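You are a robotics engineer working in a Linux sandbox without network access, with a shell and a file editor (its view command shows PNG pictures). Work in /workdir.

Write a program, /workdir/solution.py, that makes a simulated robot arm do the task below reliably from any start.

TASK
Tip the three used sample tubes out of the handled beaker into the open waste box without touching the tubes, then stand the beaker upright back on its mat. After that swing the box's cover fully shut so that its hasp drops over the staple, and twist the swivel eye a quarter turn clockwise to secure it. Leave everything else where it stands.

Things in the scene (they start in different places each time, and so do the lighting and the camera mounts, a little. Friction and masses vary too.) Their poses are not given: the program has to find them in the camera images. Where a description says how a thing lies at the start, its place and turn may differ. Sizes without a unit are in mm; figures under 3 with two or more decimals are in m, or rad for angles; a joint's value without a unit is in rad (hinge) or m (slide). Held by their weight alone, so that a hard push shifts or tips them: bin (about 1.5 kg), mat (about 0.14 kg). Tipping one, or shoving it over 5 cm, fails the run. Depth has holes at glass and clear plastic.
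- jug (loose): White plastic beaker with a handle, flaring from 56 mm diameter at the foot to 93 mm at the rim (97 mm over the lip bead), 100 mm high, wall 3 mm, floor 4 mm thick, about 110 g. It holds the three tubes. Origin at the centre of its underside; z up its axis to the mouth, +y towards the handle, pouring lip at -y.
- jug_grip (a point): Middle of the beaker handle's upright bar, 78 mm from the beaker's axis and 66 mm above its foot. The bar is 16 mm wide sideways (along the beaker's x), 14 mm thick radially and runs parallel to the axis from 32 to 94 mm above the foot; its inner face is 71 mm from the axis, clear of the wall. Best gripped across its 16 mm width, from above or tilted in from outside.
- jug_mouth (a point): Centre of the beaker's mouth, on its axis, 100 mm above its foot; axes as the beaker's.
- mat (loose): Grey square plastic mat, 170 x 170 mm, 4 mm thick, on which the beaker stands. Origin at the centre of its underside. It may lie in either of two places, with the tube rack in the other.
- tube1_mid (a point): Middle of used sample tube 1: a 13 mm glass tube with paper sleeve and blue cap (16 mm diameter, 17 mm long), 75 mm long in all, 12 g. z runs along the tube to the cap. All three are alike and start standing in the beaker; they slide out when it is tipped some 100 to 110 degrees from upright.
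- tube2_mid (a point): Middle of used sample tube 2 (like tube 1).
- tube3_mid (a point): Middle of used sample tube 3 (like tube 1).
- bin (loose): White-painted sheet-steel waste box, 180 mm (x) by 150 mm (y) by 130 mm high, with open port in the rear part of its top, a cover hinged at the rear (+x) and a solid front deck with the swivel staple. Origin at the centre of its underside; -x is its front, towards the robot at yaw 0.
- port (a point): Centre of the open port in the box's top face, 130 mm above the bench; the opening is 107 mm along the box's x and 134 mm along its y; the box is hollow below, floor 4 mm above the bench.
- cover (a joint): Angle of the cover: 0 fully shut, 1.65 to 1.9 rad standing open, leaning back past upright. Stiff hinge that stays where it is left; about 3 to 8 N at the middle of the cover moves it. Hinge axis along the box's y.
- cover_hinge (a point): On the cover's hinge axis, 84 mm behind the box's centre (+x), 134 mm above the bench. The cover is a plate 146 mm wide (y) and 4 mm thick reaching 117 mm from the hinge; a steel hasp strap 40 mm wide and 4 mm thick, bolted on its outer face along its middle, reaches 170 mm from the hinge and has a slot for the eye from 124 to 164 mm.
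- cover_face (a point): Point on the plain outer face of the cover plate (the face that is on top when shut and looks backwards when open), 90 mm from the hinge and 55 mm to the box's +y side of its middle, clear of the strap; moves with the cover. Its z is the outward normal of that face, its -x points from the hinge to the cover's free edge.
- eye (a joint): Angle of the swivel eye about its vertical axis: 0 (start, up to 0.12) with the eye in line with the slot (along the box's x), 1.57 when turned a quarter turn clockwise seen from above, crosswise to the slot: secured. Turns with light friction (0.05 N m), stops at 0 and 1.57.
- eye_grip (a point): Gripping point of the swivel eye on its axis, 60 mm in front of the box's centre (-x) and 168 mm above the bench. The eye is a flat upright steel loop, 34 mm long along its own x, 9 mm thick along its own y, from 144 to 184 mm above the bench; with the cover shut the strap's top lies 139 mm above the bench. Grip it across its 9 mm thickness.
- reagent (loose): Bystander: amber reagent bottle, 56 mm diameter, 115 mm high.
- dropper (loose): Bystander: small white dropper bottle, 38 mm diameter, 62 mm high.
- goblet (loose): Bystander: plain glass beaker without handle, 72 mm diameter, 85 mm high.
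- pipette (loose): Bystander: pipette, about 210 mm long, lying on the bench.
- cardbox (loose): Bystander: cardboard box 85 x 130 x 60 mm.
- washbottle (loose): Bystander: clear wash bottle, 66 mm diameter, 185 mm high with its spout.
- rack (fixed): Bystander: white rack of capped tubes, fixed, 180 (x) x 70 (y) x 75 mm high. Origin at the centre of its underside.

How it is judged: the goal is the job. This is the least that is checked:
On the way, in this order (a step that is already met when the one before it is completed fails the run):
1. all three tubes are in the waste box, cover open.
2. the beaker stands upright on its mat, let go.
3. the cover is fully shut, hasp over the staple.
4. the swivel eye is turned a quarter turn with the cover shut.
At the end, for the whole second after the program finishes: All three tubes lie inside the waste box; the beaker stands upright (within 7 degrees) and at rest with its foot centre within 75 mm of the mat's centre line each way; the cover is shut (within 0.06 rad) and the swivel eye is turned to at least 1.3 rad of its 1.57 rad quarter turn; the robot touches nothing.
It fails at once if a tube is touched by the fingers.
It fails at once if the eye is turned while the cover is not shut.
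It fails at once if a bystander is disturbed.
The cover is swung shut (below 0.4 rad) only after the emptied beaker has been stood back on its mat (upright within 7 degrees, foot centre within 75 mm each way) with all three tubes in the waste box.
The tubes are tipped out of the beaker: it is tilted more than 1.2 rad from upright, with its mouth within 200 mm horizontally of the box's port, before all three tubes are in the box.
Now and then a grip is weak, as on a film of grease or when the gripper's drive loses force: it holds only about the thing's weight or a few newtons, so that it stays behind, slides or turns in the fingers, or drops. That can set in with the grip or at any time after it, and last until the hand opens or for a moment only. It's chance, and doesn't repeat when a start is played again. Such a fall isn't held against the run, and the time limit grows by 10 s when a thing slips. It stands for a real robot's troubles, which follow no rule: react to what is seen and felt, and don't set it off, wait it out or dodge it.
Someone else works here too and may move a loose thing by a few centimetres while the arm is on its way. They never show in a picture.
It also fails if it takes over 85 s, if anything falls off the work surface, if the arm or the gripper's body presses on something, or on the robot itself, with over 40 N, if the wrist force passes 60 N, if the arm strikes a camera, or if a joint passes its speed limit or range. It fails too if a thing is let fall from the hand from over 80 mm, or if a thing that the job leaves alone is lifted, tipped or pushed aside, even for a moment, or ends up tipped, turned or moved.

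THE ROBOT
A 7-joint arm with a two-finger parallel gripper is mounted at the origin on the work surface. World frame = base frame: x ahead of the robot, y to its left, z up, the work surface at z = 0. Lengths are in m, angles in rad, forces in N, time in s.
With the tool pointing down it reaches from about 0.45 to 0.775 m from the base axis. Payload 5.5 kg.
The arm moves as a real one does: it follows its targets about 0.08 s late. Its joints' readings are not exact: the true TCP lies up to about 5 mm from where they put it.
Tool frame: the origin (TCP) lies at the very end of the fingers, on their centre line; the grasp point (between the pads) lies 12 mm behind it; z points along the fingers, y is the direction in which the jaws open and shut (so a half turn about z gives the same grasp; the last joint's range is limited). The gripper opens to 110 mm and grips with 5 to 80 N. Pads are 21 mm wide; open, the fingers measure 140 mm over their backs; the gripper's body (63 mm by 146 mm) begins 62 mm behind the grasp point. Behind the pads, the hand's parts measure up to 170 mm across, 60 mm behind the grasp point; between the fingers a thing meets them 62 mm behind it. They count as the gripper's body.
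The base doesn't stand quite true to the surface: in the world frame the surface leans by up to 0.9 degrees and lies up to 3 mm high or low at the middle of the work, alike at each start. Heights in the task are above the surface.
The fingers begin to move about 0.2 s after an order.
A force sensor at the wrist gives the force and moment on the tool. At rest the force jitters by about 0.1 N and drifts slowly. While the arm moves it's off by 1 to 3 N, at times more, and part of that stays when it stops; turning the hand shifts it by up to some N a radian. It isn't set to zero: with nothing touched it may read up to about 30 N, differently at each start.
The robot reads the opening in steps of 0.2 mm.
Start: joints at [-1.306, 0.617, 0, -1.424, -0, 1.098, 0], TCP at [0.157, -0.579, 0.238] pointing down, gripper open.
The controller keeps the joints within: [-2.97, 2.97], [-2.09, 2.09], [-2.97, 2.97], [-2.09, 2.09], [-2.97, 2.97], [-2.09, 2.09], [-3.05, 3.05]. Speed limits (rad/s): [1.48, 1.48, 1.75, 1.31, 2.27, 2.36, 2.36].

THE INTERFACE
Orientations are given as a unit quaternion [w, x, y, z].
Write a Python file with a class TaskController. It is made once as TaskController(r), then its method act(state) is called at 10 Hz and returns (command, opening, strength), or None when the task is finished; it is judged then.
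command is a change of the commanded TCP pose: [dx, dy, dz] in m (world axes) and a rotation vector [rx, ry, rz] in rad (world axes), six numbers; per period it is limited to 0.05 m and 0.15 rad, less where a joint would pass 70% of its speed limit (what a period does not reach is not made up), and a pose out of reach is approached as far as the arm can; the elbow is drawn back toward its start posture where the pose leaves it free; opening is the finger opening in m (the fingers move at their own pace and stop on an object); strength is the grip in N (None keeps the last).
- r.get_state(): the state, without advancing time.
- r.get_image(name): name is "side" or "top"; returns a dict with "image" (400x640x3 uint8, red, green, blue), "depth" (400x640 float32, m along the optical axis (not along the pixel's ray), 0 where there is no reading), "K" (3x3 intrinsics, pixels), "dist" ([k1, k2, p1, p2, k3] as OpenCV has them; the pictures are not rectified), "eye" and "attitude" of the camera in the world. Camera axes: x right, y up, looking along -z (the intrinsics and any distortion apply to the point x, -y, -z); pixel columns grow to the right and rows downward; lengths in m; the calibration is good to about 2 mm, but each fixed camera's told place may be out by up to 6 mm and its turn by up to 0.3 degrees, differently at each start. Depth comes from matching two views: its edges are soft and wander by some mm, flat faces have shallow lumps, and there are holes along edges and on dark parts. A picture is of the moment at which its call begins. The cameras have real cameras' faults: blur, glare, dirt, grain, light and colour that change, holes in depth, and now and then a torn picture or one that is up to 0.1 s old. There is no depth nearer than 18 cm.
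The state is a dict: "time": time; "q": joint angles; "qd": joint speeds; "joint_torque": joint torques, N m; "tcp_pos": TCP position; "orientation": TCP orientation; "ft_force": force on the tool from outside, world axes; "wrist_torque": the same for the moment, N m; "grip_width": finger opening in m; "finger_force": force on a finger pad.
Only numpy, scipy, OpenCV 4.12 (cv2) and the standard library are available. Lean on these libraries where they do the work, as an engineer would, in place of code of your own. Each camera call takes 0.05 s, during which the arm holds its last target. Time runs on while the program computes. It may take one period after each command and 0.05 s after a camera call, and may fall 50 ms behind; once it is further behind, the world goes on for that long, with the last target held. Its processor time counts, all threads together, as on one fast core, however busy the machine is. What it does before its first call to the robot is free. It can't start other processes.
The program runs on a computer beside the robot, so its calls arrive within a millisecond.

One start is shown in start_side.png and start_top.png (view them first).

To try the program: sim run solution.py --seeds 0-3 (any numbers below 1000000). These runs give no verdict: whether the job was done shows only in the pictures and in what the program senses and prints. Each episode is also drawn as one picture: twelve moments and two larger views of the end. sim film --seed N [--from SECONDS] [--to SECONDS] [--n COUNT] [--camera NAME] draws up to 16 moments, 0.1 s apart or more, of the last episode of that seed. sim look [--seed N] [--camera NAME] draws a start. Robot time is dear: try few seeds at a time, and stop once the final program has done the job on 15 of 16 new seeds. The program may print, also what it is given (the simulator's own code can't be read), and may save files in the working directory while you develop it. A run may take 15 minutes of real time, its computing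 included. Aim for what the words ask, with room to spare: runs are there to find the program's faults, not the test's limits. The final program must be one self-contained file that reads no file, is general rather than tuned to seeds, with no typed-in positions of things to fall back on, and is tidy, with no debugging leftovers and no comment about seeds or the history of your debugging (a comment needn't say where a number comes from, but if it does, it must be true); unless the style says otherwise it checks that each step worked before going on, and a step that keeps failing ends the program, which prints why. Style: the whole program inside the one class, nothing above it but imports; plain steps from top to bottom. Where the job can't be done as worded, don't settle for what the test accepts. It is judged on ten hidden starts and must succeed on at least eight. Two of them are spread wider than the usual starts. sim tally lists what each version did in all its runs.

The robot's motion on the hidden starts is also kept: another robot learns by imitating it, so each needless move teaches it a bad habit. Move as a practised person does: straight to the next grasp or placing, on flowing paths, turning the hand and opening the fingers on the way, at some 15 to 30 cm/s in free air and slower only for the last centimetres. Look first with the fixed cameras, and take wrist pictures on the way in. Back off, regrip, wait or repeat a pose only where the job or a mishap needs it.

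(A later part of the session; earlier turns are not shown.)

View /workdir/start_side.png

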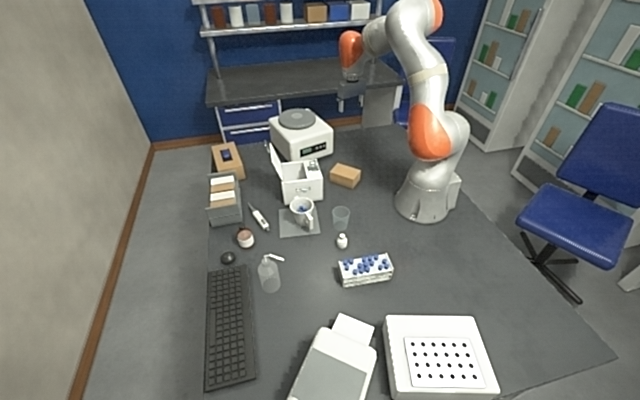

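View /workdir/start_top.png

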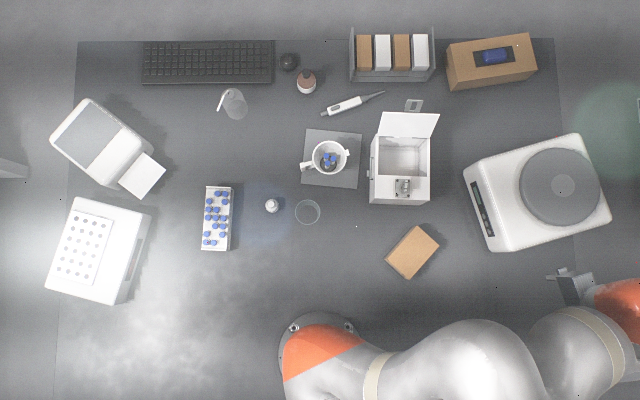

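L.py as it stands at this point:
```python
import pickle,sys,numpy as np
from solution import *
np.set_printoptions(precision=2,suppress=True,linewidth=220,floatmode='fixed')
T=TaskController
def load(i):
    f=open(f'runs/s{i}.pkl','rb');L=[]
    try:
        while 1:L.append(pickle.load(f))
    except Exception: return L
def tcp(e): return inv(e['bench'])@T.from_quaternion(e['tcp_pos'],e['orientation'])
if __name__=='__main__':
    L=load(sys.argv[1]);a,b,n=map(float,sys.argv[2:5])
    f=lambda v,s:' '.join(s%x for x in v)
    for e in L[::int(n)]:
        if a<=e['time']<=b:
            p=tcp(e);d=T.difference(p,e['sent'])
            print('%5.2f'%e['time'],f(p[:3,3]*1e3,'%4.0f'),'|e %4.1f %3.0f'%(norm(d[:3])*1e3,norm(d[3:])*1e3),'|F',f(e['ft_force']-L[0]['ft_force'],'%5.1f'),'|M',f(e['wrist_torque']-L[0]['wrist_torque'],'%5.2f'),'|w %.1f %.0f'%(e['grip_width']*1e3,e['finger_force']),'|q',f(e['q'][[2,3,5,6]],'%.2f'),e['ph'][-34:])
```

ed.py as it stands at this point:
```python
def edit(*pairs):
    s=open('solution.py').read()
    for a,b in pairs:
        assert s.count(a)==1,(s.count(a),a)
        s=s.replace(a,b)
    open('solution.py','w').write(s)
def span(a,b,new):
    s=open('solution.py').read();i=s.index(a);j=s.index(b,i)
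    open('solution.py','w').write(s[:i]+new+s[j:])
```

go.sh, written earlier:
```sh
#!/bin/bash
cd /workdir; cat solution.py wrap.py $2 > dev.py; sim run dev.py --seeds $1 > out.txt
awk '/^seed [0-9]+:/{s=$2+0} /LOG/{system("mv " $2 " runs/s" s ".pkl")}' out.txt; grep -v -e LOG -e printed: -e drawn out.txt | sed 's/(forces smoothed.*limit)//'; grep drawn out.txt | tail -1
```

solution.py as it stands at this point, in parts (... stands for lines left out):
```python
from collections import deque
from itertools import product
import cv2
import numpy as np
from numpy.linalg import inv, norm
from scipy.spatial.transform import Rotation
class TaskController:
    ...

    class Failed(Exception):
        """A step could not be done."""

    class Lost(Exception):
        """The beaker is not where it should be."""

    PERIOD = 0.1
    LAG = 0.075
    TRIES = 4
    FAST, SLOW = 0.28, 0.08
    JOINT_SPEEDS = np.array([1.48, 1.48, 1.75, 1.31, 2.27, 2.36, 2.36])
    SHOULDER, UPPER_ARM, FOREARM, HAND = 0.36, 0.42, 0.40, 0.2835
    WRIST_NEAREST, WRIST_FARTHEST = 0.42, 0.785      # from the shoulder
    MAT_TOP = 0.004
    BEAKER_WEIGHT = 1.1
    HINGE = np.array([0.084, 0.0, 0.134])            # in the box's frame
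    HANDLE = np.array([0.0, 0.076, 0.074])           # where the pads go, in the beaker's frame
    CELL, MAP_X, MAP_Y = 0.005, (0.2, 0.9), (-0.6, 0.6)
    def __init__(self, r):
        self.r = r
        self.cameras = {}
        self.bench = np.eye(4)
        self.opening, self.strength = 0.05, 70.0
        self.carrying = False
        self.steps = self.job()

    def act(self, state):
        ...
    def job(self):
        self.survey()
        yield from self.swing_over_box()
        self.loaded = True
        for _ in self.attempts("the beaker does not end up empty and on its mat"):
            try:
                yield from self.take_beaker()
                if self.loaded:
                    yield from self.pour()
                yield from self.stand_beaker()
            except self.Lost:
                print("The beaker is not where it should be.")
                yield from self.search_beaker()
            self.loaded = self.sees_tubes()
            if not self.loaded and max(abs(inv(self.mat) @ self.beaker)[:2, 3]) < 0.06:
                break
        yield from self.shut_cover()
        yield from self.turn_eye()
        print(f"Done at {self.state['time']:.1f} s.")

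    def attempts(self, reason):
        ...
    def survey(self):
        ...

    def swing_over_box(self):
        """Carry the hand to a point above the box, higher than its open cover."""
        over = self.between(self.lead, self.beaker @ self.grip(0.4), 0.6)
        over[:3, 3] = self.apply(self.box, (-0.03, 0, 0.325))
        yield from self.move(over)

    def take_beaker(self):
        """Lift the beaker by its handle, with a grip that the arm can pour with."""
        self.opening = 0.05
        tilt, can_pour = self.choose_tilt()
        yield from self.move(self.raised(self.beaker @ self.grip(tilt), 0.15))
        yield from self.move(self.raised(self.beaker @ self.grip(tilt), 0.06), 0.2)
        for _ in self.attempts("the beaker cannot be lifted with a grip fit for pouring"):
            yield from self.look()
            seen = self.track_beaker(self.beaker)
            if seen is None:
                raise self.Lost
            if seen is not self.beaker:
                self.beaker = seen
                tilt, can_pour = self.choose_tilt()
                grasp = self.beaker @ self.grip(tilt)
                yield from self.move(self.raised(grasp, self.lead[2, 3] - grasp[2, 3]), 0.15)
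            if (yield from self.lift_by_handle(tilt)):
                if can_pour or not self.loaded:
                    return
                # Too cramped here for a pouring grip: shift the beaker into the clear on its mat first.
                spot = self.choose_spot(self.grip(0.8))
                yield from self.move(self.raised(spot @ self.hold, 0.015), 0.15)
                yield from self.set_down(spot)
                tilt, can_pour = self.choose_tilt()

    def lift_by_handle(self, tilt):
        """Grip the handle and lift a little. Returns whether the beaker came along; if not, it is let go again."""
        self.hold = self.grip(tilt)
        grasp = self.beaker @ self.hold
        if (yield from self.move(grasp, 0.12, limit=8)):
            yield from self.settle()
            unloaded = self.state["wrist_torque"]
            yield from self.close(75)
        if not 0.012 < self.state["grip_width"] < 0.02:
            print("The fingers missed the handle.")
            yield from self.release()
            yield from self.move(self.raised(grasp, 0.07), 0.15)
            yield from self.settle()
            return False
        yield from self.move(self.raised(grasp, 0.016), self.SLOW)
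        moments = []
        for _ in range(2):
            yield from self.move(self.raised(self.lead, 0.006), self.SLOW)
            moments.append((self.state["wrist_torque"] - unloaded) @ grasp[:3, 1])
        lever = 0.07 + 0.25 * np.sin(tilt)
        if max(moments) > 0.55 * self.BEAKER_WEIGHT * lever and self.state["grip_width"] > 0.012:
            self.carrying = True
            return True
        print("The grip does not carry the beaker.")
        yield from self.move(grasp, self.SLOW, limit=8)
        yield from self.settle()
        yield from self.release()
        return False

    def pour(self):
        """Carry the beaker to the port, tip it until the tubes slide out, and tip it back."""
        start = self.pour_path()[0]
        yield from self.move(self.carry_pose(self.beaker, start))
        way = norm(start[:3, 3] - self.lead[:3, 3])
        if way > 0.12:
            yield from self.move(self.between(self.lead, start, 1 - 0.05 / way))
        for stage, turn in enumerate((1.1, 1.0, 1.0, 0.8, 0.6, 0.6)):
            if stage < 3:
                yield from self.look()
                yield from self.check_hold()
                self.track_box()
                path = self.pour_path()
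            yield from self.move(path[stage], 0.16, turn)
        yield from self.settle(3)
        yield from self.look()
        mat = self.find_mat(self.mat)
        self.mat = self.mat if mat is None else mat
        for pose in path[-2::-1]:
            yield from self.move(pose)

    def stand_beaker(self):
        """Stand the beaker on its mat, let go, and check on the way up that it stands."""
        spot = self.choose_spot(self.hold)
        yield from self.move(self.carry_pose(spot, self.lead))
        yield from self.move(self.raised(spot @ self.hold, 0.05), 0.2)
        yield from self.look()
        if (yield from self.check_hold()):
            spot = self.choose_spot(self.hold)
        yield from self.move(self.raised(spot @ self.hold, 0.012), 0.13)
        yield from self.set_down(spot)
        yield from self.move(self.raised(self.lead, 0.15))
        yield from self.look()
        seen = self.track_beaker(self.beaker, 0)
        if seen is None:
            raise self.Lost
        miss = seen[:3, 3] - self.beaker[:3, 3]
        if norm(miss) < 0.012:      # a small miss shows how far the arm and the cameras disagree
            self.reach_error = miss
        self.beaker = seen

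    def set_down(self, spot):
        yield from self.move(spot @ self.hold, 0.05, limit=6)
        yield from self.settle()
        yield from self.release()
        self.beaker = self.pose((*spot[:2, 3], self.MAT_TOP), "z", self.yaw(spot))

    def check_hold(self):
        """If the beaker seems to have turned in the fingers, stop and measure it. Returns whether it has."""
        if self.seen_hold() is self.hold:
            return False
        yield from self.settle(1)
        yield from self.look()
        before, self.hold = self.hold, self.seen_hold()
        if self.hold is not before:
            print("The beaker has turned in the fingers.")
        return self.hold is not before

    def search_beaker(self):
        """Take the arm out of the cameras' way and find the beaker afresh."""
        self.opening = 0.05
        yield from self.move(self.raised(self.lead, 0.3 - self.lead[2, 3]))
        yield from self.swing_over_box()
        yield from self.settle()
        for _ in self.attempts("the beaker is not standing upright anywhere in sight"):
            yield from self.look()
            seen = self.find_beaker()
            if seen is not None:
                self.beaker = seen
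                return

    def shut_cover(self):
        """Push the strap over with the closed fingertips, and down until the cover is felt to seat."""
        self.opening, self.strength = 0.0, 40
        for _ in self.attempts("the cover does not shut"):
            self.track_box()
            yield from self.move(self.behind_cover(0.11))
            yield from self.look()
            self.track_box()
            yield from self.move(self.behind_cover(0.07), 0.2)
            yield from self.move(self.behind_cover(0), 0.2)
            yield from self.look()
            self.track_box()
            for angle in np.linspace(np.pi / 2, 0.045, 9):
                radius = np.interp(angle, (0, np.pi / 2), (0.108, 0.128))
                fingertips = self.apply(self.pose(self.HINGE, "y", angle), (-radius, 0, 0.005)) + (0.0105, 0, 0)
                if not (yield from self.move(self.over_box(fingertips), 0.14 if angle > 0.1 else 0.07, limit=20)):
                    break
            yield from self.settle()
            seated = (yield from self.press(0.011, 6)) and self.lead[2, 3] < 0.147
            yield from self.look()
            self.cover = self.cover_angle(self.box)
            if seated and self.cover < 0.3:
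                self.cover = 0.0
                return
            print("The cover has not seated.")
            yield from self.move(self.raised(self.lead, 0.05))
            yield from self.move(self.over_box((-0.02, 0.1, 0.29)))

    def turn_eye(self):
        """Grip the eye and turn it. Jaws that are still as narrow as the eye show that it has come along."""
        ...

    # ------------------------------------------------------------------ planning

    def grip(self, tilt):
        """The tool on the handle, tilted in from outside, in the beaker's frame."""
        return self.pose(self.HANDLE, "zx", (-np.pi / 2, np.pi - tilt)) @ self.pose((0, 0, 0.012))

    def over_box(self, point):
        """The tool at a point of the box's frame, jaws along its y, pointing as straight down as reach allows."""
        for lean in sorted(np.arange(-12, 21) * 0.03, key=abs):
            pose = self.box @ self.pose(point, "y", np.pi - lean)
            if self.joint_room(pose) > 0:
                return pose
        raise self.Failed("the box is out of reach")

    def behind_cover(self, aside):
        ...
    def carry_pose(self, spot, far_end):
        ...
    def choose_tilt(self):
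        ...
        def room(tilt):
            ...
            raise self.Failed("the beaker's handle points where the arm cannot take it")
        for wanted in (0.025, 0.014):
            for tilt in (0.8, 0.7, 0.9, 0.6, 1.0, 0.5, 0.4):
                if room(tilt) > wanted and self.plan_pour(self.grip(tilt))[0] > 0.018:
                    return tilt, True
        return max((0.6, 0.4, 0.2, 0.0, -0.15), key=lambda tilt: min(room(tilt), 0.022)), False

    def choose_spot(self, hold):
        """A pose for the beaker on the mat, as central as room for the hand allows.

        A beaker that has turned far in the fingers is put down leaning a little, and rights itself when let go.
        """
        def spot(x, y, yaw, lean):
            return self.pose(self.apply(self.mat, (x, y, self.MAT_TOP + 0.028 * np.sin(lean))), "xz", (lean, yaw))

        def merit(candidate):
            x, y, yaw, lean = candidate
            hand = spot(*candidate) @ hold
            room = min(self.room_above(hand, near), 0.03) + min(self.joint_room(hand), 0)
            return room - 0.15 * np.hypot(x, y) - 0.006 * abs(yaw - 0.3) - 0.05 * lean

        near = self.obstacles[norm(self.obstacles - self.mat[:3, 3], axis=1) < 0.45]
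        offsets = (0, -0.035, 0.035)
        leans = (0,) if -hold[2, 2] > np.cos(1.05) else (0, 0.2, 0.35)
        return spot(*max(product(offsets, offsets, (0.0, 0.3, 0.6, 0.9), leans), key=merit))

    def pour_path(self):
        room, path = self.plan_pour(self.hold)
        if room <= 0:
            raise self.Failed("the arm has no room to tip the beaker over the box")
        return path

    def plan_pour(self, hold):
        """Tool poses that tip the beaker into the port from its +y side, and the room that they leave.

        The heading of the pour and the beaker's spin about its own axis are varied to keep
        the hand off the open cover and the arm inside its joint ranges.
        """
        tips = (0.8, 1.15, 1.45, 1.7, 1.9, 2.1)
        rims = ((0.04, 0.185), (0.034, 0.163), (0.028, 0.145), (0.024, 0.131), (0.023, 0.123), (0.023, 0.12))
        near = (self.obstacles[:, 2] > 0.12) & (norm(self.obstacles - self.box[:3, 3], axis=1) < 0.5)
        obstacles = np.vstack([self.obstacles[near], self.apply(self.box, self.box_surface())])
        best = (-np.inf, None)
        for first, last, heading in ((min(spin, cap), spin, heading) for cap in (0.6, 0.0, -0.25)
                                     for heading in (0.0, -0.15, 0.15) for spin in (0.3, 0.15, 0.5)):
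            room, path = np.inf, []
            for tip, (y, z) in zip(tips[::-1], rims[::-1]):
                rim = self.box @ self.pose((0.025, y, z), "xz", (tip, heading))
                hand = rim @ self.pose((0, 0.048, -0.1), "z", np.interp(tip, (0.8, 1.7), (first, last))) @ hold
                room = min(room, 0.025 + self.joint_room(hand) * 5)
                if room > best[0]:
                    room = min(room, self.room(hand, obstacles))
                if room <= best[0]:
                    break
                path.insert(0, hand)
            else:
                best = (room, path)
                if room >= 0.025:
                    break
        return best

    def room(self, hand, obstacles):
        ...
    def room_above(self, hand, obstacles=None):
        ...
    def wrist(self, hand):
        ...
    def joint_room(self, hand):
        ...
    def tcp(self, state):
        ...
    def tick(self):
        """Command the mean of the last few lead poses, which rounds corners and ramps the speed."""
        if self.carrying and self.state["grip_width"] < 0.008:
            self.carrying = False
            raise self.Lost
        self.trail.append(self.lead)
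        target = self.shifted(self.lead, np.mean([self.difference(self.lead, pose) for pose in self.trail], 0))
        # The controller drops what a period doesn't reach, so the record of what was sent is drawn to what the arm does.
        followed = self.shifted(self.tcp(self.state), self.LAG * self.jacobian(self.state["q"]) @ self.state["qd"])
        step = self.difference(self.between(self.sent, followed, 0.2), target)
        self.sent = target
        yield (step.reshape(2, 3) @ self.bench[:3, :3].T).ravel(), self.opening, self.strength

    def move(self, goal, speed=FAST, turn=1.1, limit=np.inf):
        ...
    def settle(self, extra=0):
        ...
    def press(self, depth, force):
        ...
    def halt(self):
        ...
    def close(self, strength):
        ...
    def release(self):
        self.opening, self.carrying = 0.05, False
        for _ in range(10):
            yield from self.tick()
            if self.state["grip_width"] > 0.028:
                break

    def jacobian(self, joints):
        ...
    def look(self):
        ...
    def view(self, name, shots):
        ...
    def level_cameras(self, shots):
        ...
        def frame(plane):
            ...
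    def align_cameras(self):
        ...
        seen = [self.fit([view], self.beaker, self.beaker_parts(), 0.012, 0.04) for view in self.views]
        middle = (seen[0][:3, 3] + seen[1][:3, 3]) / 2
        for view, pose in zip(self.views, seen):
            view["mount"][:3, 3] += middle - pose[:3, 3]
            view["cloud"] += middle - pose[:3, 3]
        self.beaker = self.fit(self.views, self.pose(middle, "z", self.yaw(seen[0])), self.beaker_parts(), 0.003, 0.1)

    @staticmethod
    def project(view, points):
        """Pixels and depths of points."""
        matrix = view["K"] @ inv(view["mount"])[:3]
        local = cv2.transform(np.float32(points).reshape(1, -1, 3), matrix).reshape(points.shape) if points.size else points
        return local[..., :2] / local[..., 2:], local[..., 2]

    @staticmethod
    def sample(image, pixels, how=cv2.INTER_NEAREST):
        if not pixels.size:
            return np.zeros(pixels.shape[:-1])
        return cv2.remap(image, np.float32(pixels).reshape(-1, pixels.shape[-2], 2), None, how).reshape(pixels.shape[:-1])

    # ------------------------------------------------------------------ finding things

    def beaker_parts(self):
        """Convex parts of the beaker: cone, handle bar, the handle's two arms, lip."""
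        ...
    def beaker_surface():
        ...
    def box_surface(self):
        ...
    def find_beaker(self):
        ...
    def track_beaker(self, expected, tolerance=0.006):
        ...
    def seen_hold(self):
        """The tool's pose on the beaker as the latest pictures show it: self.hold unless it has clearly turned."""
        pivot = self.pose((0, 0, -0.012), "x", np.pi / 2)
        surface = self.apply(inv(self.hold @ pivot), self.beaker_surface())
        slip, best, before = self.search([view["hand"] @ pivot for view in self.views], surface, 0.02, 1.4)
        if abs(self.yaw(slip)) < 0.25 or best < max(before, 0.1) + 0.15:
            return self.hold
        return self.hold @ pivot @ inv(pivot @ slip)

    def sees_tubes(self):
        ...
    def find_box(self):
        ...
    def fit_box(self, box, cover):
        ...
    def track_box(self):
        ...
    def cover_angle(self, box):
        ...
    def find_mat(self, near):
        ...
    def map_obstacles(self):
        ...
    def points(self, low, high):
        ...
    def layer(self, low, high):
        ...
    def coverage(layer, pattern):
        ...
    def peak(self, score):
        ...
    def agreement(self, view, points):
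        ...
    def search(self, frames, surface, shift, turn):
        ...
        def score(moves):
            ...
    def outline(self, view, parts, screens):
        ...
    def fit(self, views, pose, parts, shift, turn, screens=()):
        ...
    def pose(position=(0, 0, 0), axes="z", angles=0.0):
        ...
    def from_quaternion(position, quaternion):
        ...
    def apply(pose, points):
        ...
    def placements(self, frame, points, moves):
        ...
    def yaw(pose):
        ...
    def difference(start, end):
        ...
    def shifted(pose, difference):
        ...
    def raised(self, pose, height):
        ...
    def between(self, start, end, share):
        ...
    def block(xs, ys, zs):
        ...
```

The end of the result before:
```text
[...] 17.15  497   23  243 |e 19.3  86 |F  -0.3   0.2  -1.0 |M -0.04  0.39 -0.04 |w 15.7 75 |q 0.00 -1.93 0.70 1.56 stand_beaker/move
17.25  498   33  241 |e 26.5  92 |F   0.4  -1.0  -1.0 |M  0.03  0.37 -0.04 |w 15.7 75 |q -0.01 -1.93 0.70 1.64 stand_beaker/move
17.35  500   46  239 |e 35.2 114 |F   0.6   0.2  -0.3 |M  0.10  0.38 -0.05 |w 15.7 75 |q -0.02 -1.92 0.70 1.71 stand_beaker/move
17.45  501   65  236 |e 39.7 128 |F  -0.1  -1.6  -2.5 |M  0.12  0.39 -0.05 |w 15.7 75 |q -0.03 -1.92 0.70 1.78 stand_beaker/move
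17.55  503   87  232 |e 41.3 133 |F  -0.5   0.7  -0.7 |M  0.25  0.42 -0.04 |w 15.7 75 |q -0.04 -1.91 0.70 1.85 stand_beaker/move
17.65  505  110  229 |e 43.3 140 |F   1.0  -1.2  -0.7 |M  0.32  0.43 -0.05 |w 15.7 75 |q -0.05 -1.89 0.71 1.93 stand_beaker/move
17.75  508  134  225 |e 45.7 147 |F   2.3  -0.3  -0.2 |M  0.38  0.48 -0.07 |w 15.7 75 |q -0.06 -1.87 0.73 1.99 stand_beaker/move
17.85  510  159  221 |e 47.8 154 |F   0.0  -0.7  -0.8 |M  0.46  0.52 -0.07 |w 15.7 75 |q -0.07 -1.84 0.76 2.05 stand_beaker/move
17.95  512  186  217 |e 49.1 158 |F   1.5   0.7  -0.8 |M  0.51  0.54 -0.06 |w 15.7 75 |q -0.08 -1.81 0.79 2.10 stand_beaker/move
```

```bash
cd /workdir; cat > x1.py <<'E'
B2=TaskController
class TaskController(B2):
    weak=True; was=False
    def pour(s): yield from ()
    def sees_tubes(s): raise s.Failed('test end')
    def act(s,st):
        o=super().act(st)
        if o is None: return o
        if o[1]==0: s.was=True
        elif s.was: s.weak=False
        return (o[0],o[1],5 if s.weak and s.was else o[2])
E
./go.sh 7 x1.py; sim tally | tail -2;  python3 L.py 7 5.5 11 1
```

```text
seed 7: ran (15.18 s, 0.18 s of it while the program computed)
  peaks : {'wrist_N': 8.82, 'joint_speed': 0.57}
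    The beaker has turned in the fingers.
    The beaker is not where it should be.
    Stopped at 13.8 s: the beaker is not standing upright anywhere in sight
1 run
seed 7 drawn, picture: /workdir/pics/film_34_7.png
version 5, dev.py: 1 runs, on seeds 7; peak wrist force 9 N, highest fall 1 mm, largest shift of a thing to be left alone 0 mm
The program as it stands hasn't run.
 5.58  407  314   96 |e 17.8   0 |F  -0.7   1.3  -1.2 |M  0.80  0.74 -0.06 |w 50.0 0 |q 0.01 -1.72 1.06 2.52 take_beaker/lift_by_handle/settle
 5.68  407  313   85 |e 12.8   0 |F  -0.3   0.2  -1.6 |M  0.80  0.78 -0.05 |w 50.0 0 |q -0.01 -1.72 1.04 2.53 take_beaker/lift_by_handle/settle
 5.78  407  314   77 |e  7.6   0 |F  -1.5   0.8  -0.4 |M  0.82  0.75 -0.06 |w 50.0 0 |q -0.03 -1.72 1.03 2.53 take_beaker/lift_by_handle/settle
 5.88  407  314   72 |e  2.5   0 |F  -0.8   1.0  -0.6 |M  0.81  0.76 -0.05 |w 50.0 0 |q -0.04 -1.71 1.02 2.53 take_beaker/lift_by_handle/close
 5.98  407  314   70 |e  0.3   0 |F  -1.2   0.6  -0.8 |M  0.81  0.76 -0.06 |w 50.0 0 |q -0.05 -1.71 1.01 2.53 take_beaker/lift_by_handle/close
 6.08  407  314   70 |e  0.2   0 |F  -1.0   0.8  -0.4 |M  0.79  0.76 -0.05 |w 50.0 0 |q -0.06 -1.71 1.00 2.53 take_beaker/lift_by_handle/close
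 6.18  407  314   70 |e  0.2   0 |F  -1.0   0.9  -0.4 |M  0.79  0.75 -0.06 |w 24.0 0 |q -0.08 -1.71 1.00 2.52 take_beaker/lift_by_handle/close
 6.28  407  314   70 |e  0.1   0 |F  -1.3   1.0   0.3 |M  0.77  0.67 -0.05 |w 16.3 5 |q -0.09 -1.71 0.99 2.52 take_beaker/lift_by_handle/close
 6.38  407  314   70 |e  1.9   0 |F  -1.5   1.3   0.8 |M  0.77  0.66 -0.07 |w 16.3 5 |q -0.10 -1.71 0.99 2.51 take_beaker/lift_by_handle/move
 6.48  407  314   70 |e  5.3   0 |F  -0.9   1.1  -1.1 |M  0.94  0.81 -0.00 |w 16.1 5 |q -0.11 -1.71 0.98 2.50 take_beaker/lift_by_handle/move
 6.58  407  314   73 |e  8.3   0 |F  -1.0   0.7  -1.9 |M  0.96  0.94 -0.07 |w 16.0 5 |q -0.12 -1.71 0.98 2.50 take_beaker/lift_by_handle/move
 6.68  407  314   77 |e 10.9   0 |F  -0.4   1.1  -1.9 |M  0.97  0.91 -0.05 |w 16.0 5 |q -0.13 -1.71 0.98 2.49 take_beaker/lift_by_handle/move
 6.78  407  314   83 |e 14.7  24 |F  -0.8   0.4  -2.2 |M  0.97  0.93 -0.06 |w 16.0 5 |q -0.13 -1.72 0.98 2.47 stand_beaker/move
 6.88  407  314   91 |e 19.5  63 |F  -1.1  -0.1  -2.6 |M  0.98  0.95 -0.07 |w 16.0 5 |q -0.14 -1.71 0.99 2.46 stand_beaker/move
 6.98  409  315  101 |e 24.7 103 |F  -1.6   0.0  -1.4 |M  0.98  0.93 -0.10 |w 16.0 5 |q -0.15 -1.69 1.03 2.44 stand_beaker/move
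 7.08  413  317  114 |e 30.0 141 |F  -1.7   0.3  -2.1 |M  1.06  0.85 -0.06 |w 16.0 5 |q -0.15 -1.65 1.08 2.42 stand_beaker/move
 7.18  417  319  130 |e 31.5 153 |F  -1.1   0.3  -2.7 |M  1.17  0.82 -0.06 |w 16.0 5 |q -0.16 -1.59 1.15 2.39 stand_beaker/move
 7.28  423  323  147 |e 28.0 137 |F   0.3   1.3  -1.0 |M  1.25  0.67 -0.03 |w 16.0 5 |q -0.16 -1.52 1.24 2.38 stand_beaker/move
 7.38  428  325  163 |e 16.0 104 |F   0.5   1.8  -2.2 |M  1.19  0.52 -0.02 |w 16.0 5 |q -0.17 -1.45 1.32 2.37 stand_beaker/move
 7.48  432  328  173 |e  5.4  67 |F   0.4   0.9  -0.8 |M  1.19  0.43 -0.00 |w 16.0 5 |q -0.18 -1.39 1.38 2.36 stand_beaker/move
 7.58  435  329  174 |e 19.9  31 |F   0.2   0.9  -0.1 |M  1.19  0.37  0.01 |w 16.0 5 |q -0.19 -1.35 1.41 2.37 stand_beaker/move
 7.68  436  330  166 |e 28.4   9 |F   0.5   2.0  -1.2 |M  1.20  0.35 -0.01 |w 16.0 5 |q -0.20 -1.33 1.42 2.38 stand_beaker/look
 7.83  436  330  149 |e 23.2   1 |F   0.5   0.9  -0.9 |M  1.19  0.35 -0.01 |w 16.0 5 |q -0.20 -1.32 1.40 2.39 stand_beaker/check_hold/settle
 7.98  436  330  133 |e 13.4   1 |F  -0.4   0.5  -0.0 |M  1.24  0.35 -0.01 |w 16.0 5 |q -0.20 -1.32 1.38 2.40 stand_beaker/check_hold/settle
 8.08  436  330  124 |e  4.2   1 |F   0.3   0.9   8.7 |M -0.17 -0.12  0.01 |w 16.0 5 |q -0.20 -1.32 1.37 2.41 stand_beaker/check_hold/settle
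 8.18  436  330  120 |e  0.4   1 |F  -0.4   0.1   7.4 |M -0.15 -0.03 -0.02 |w 16.0 5 |q -0.21 -1.32 1.36 2.41 stand_beaker/check_hold/settle
 8.28  436  330  120 |e  0.2   1 |F  -0.4  -0.2   7.9 |M -0.15  0.02 -0.05 |w 16.0 5 |q -0.21 -1.32 1.36 2.41 stand_beaker/check_hold/look
 8.43  437  330  120 |e  2.5  27 |F  -0.6  -0.3   7.2 |M -0.06  0.06 -0.05 |w 16.0 5 |q -0.22 -1.32 1.36 2.41 stand_beaker/move
 8.58  437  329  120 |e  6.7  73 |F   0.1   0.8   7.2 |M  0.18  0.11 -0.03 |w 16.0 5 |q -0.22 -1.32 1.36 2.41 stand_beaker/move
 8.68  437  326  119 |e 11.1 120 |F   0.2   1.0   5.5 |M  0.29  0.06 -0.01 |w 16.0 5 |q -0.23 -1.34 1.35 2.41 stand_beaker/move
 8.78  437  320  119 |e 15.6 168 |F   0.2   0.1   5.7 |M  0.43 -0.03  0.07 |w 16.0 5 |q -0.25 -1.37 1.33 2.42 stand_beaker/move
 8.88  437  312  119 |e 17.4 188 |F   2.0   0.8   3.8 |M  0.72  0.10  0.07 |w 16.3 5 |q -0.28 -1.42 1.30 2.44 stand_beaker/move
 8.98  437  302  118 |e 17.7 190 |F   1.0   2.5   1.5 |M  1.05  0.33  0.08 |w 17.0 5 |q -0.31 -1.47 1.27 2.47 stand_beaker/move
 9.08  438  292  117 |e 17.7 190 |F  -0.0   1.9   0.2 |M  1.15  0.49  0.06 |w 17.5 5 |q -0.35 -1.53 1.24 2.51 stand_beaker/move
 9.18  438  282  117 |e 17.8 190 |F   0.7   2.1  -0.5 |M  1.19  0.67  0.05 |w 17.2 5 |q -0.38 -1.59 1.21 2.55 stand_beaker/move
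 9.28  438  271  117 |e 15.4 163 |F  -0.6   1.1  -2.1 |M  1.25  1.03 -0.04 |w 16.0 5 |q -0.42 -1.64 1.19 2.60 stand_beaker/set_down/move
 9.38  438  262  116 |e 11.9 118 |F  -1.4   1.4  -1.0 |M  1.18  1.10 -0.08 |w 16.0 5 |q -0.45 -1.69 1.16 2.65 stand_beaker/set_down/move
 9.48  439  255  114 |e  1.0   0 |F  -2.5   1.6   7.8 |M  0.06 -0.13  0.07 |w 16.1 5 |q -0.47 -1.73 1.14 2.70 stand_beaker/set_down/settle
 9.58  438  253  113 |e  3.2  23 |F  -1.5  -0.9  -5.2 |M  1.27  1.40 -0.20 |w 16.1 5 |q -0.48 -1.74 1.14 2.71 stand_beaker/set_down/settle
 9.68  439  255  115 |e  0.2   1 |F  -0.7   2.2  -1.5 |M  1.21  1.27 -0.04 |w 16.0 5 |q -0.48 -1.73 1.14 2.69 stand_beaker/set_down/settle
 9.78  439  255  115 |e  0.4   2 |F  -1.2   0.9  -2.6 |M  1.22  1.32 -0.10 |w 16.0 5 |q -0.48 -1.73 1.14 2.69 stand_beaker/set_down/release
 9.88  439  255  115 |e  0.3   2 |F  -1.1   0.6  -2.6 |M  1.22  1.33 -0.10 |w 15.5 75 |q -0.49 -1.73 1.14 2.69 stand_beaker/set_down/release
 9.98  439  255  115 |e  0.2   1 |F  -1.1   0.7  -2.7 |M  1.22  1.33 -0.10 |w 15.5 75 |q -0.49 -1.73 1.13 2.69 stand_beaker/set_down/release
10.08  439  255  115 |e  7.4   1 |F  -1.0   0.8  -1.0 |M  1.05  1.11 -0.11 |w 39.7 0 |q -0.49 -1.73 1.13 2.69 stand_beaker/move
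10.18  439  255  118 |e 19.9   1 |F  -1.6   0.9  -2.6 |M  1.10  1.18 -0.11 |w 48.8 0 |q -0.50 -1.73 1.13 2.68 stand_beaker/move
10.28  439  255  127 |e 32.9   0 |F  -1.2   1.6  -2.3 |M  1.11  1.18 -0.09 |w 49.9 0 |q -0.50 -1.74 1.13 2.67 stand_beaker/move
10.38  439  255  144 |e 45.9   0 |F  -2.1   0.6  -1.7 |M  1.09  1.17 -0.10 |w 50.0 0 |q -0.52 -1.76 1.14 2.65 stand_beaker/move
10.48  439  255  169 |e 51.3   0 |F  -0.9   0.1  -2.3 |M  1.10  1.18 -0.08 |w 50.0 0 |q -0.53 -1.78 1.15 2.62 stand_beaker/move
10.58  439  255  198 |e 44.2   0 |F  -1.1   1.3   0.4 |M  1.05  1.11 -0.09 |w 50.0 0 |q -0.55 -1.80 1.16 2.58 stand_beaker/look
10.73  439  255  227 |e 38.9   0 |F  -2.1   1.4  -3.2 |M  1.15  1.23 -0.12 |w 50.0 0 |q -0.57 -1.82 1.18 2.54 search_beaker/move
10.88  439  255  250 |e 33.3   9 |F  -1.9   1.6  -3.4 |M  1.17  1.25 -0.09 |w 50.0 0 |q -0.59 -1.83 1.20 2.51 search_beaker/swing_over_box/move
10.98  439  253  271 |e 28.7  25 |F  -0.1   2.8  -1.0 |M  1.03  1.09 -0.06 |w 50.0 0 |q -0.60 -1.85 1.21 2.48 search_beaker/swing_over_box/move
```

```bash
cd /workdir; python3 - <<'E'
from ed import *
edit(('''    PERIOD = 0.1
''','''    class Sagged(Exception):
        """The grip has given way and let the beaker turn in the fingers."""

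    PERIOD = 0.1
'''),
("(0.024, 0.131), (0.023, 0.123), (0.023, 0.12))","(0.022, 0.129), (0.02, 0.117), (0.02, 0.112))"),
("(0.025, y, z)","(0.028, y, z)"),
("        self.carrying = False\n        self.steps","        self.carrying, self.loaded = False, True\n        self.steps"),
("        self.loaded = True\n",""),
("""                yield from self.take_beaker()
                if self.loaded:
                    yield from self.pour()
                yield from self.stand_beaker()
""","""                yield from self.empty_beaker()
                yield from self.leave_beaker()
"""),
('''    def take_beaker(self):''','''    def empty_beaker(self):
        try:
            yield from self.take_beaker()
            if self.loaded:
                yield from self.pour()
            yield from self.stand_beaker()
        except self.Sagged:
            print("The grip has given way.")
            yield from self.right_beaker()

    def take_beaker(self):'''),
("""        if self.carrying and self.state["grip_width"] < 0.008:
            self.carrying = False
            raise self.Lost
""","""        if self.carrying and self.state["finger_force"] < 0.3 * self.strength:
            raise self.Sagged
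"""),
("""                yield from self.check_hold()
                self.track_box()
""","""                self.track_box()
                yield from self.check_hold()
"""),
("""        self.mat = self.mat if mat is None else mat
""","""        self.mat = self.mat if mat is None else mat
        yield from self.check_hold()
"""),
("self.opening, self.carrying = 0.05, False","self.opening, self.strength = 0.05, 40"),
("""                if can_pour or not self.loaded:
""","""                if can_pour or not self.loaded:
                    self.carrying = True
"""))
span("        moments = []",'        print("The grip does not','''        yield from self.move(self.raised(grasp, 0.032), self.SLOW)
        moment = (self.state["wrist_torque"] - unloaded) @ grasp[:3, 1]
        if self.state["finger_force"] > 0.5 * self.strength and moment > 0.6 * self.BEAKER_WEIGHT * 0.25 * np.sin(tilt):
            yield from self.look()
            surface = self.beaker_surface()
            lifted = sum(self.agreement(view, self.apply(view["hand"] @ inv(self.hold), surface)) for view in self.views)
            left = sum(self.agreement(view, self.apply(self.beaker, surface)) for view in self.views)
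            print("DBG", moment / (0.07 + 0.25 * np.sin(tilt)), lifted, left, self.views[0]["hand"][2, 3] - grasp[2, 3])
            if lifted > left - 0.05:
                return True
''')
edit(("        yield from self.move(self.raised(grasp, 0.016), self.SLOW)\n",""),
("""0.032), self.SLOW)
""","""0.03), self.SLOW)
        yield from self.move(self.raised(grasp, 0.034))
"""))
span("    def stand_beaker(","        yield from self.move(self.raised(self.lead, 0.15))",'''    def stand_beaker(self):
        """Carry the beaker back and stand it on its mat."""
        spot = self.choose_spot(self.hold)
        yield from self.move(self.carry_pose(spot, self.lead))
        yield from self.move(self.raised(spot @ self.hold, 0.06), 0.2)
        yield from self.look()
        yield from self.check_hold()
        yield from self.set_down(spot)

    def set_down(self, spot):
        self.carrying = False
        if (yield from self.move(self.raised(spot @ self.hold, 0.012), 0.13, limit=8)):
            yield from self.move(spot @ self.hold, 0.05, limit=6)
        yield from self.settle()
        yield from self.release()
        self.beaker = spot

    def leave_beaker(self):
        """Lift the hand away, and check on the way up that the beaker stands."""
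''')
s=open('solution.py').read();i=s.rindex("    def set_down(");j=s.index("    def search_beaker(")
open('solution.py','w').write(s[:i]+'''    def check_hold(self):
        """If the latest pictures show the beaker turned in the fingers, stop and make sure."""
        if self.seen_hold()[1]:
            yield from self.settle()
            yield from self.look()
            if self.seen_hold()[1]:
                raise self.Sagged

    def right_beaker(self):
        """Take a sagged beaker to its mat, touch its foot's edge down and roll it upright in a light grip."""
        self.carrying = False
        tilt = self.tilt_of(self.hold)
        spot = self.choose_spot(self.hold, leaning=True)
        if norm((self.lead - spot @ self.hold)[:2, 3]) > 0.08:
            yield from self.move(self.raised(self.lead, 0.29 - self.lead[2, 3]), 0.2)
            beside = self.apply(inv(self.box), self.lead[:3, 3])[1]
            if beside < 0.17:
                clear = self.between(self.lead, spot @ self.hold, 0.5)
                clear[:3, 3] = self.apply(self.box, (0, 0.18, 0.29))
                yield from self.move(clear, 0.2)
            yield from self.move(self.raised(spot @ self.hold, 0.2), 0.2)
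        self.strength = 14
        for _ in range(2):
            yield from self.move(self.raised(spot @ self.grip(tilt), 0.09), 0.2)
            yield from self.settle(1)
            if self.state["grip_width"] < 0.008:
                raise self.Lost
            yield from self.look()
            self.hold = self.seen_hold()[0]
            held = self.tilt_of(self.hold)
            tilt, before = np.clip(held - 1.15, min(held, tilt), 1.0), tilt
            if abs(tilt - before) < 0.15:
                break
        pads = self.apply(self.hold, (0, 0, -0.012)) + (0, 0.028, 0)

        def hand(lean, height):
            place = self.apply(self.pose((0, -0.028, height), "x", lean), pads)
            return spot @ self.pose(place - self.HANDLE) @ self.grip(tilt)

        yield from self.move(hand(held - tilt, 0.01), self.SLOW)
        yield from self.move(hand(held - tilt, -0.005), 0.03)
        self.strength = 5
        for share in np.linspace(1, 0, 16):
            yield from self.move(hand(share * (held - tilt), -0.006 * min(1, 3 * share)), self.SLOW)
        yield from self.settle()
        yield from self.release()
        self.beaker = spot

'''+s[j:])
span("    def choose_spot(","    def pour_path(",'''    def choose_spot(self, hold, leaning=False):
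        """A pose for the beaker on the mat, as central as room for the hand, and for a leaning beaker's mouth, allows."""
        def spot(x, y, yaw):
            return self.pose(self.apply(self.mat, (x, y, self.MAT_TOP)), "z", yaw)

        def merit(candidate):
            x, y, yaw = candidate
            hand = spot(*candidate) @ hold
            room = min(self.room_above(hand, near), 0.03) + min(self.joint_room(hand), 0)
            if leaning:
                room = min(room, norm(near - self.apply(spot(*candidate), (0, -0.1, 0.06)), axis=1).min() - 0.04)
            return room - 0.15 * np.hypot(x, y) - 0.006 * abs(yaw - 0.3)

        near = self.obstacles[norm(self.obstacles - self.mat[:3, 3], axis=1) < 0.45]
        near = np.vstack([near, self.apply(self.box, self.box_surface())])
        offsets = (0, -0.035, 0.035)
        return spot(*max(product(offsets, offsets, (0.0, 0.3, 0.6, 0.9)), key=merit))

''')
span('''        """The tool's pose on the beaker as''',"    def sees_tubes(",'''        """The tool's pose on the beaker as the latest pictures show it, and whether that has clearly turned."""
        pivot = self.pose((0, 0, -0.012), "x", np.pi / 2)
        surface = self.apply(inv(self.hold @ pivot), self.beaker_surface())
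        slip, best, before = self.search([view["hand"] @ pivot for view in self.views], surface, 0.02, 1.5)
        return self.hold @ pivot @ inv(pivot @ slip), abs(self.yaw(slip)) > 0.25 and best > max(before, 0.1) + 0.15

''')
edit(("    def over_box(",'''    @staticmethod
    def tilt_of(hold):
        return np.arctan2(-hold[1, 2], -hold[2, 2])

    def over_box('''),
("self.raised(spot @ self.hold, 0.015), 0.15)","self.raised(spot @ self.hold, 0.025), 0.15)"))
E
cat > x1.py <<'E'
B2=TaskController
class TaskController(B2):
    # weak grip injection; finger force reading is masked, as it would be with grease
    n=0; over=False
    def act(s,st):
        if s.opening==0 and st['grip_width']>.012 and st['finger_force']>1: st=dict(st,finger_force=s.strength)
        o=super().act(st)
        if o is None: return o
        if not hasattr(s,'mode'): s.mode=MODE(s); print('mode',s.mode)
        if s.n and o[1]>0: s.over=True
        if s.n or (s.carrying if s.mode[0] else o[1]==0): s.n+=1
        weak=not s.over and s.mode[0]<s.n<s.mode[1]
        return (o[0],o[1],5 if weak else o[2])
E
(cat x1.py; echo "MODE=lambda s:(0,999)") > x2.py; ./go.sh 7 x2.py
(cat x1.py; echo "MODE=lambda s:(8,999)") > x2.py; ./go.sh 8 x2.py
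(cat x1.py; echo "MODE=lambda s:(6,12)") > x2.py; ./go.sh 9 x2.py; sim tally | tail -4
```

```text
seed 7: ran (34.19 s, 0.19 s of it while the program computed)
  peaks : {'wrist_N': 14.29, 'joint_speed': 0.57}
    mode (0, 999)
    DBG 0.9062498535080709 0.42285505 0.5375581 0.020481080615993588
    The grip does not carry the beaker.
    DBG 1.3142817188996871 0.82693136 0.20350838 0.020441979657453258
    Done at 32.9 s.
1 run
seed 7 drawn, picture: /workdir/pics/film_35_7.png
seed 8: ran (12.52 s, 0.22 s of it while the program computed)
  peaks : {'wrist_N': 12.24, 'joint_speed': 0.53}
    mode (8, 999)
    The fingers missed the handle.
    The beaker is not where it should be.
    Stopped at 11.2 s: the beaker is not standing upright anywhere in sight
1 run
seed 8 drawn, picture: /workdir/pics/film_36_8.png
seed 9: ran (29.77 s, 0.17 s of it while the program computed)
  peaks : {'wrist_N': 23.21, 'joint_speed': 0.58}; upsets: ['bin was moved 22 mm at 21.7 s']
    mode (6, 12)
    DBG 1.2671534045672415 0.7873664 0.31059587 0.020488480348470173
    The grip has given way.
    Done at 28.5 s.
1 run
seed 9 drawn, picture: /workdir/pics/film_37_9.png
version 6, dev.py: 1 runs, on seeds 7; peak wrist force 14 N, highest fall 56 mm, largest shift of a thing to be left alone 0 mm
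version 7, dev.py: 1 runs, on seeds 8; peak wrist force 12 N, highest fall 1 mm, largest shift of a thing to be left alone 0 mm
version 8, dev.py: 1 runs, on seeds 9; peak wrist force 23 N, highest fall 113 mm, largest shift of a thing to be left alone 0 mm
The program as it stands hasn't run.
```

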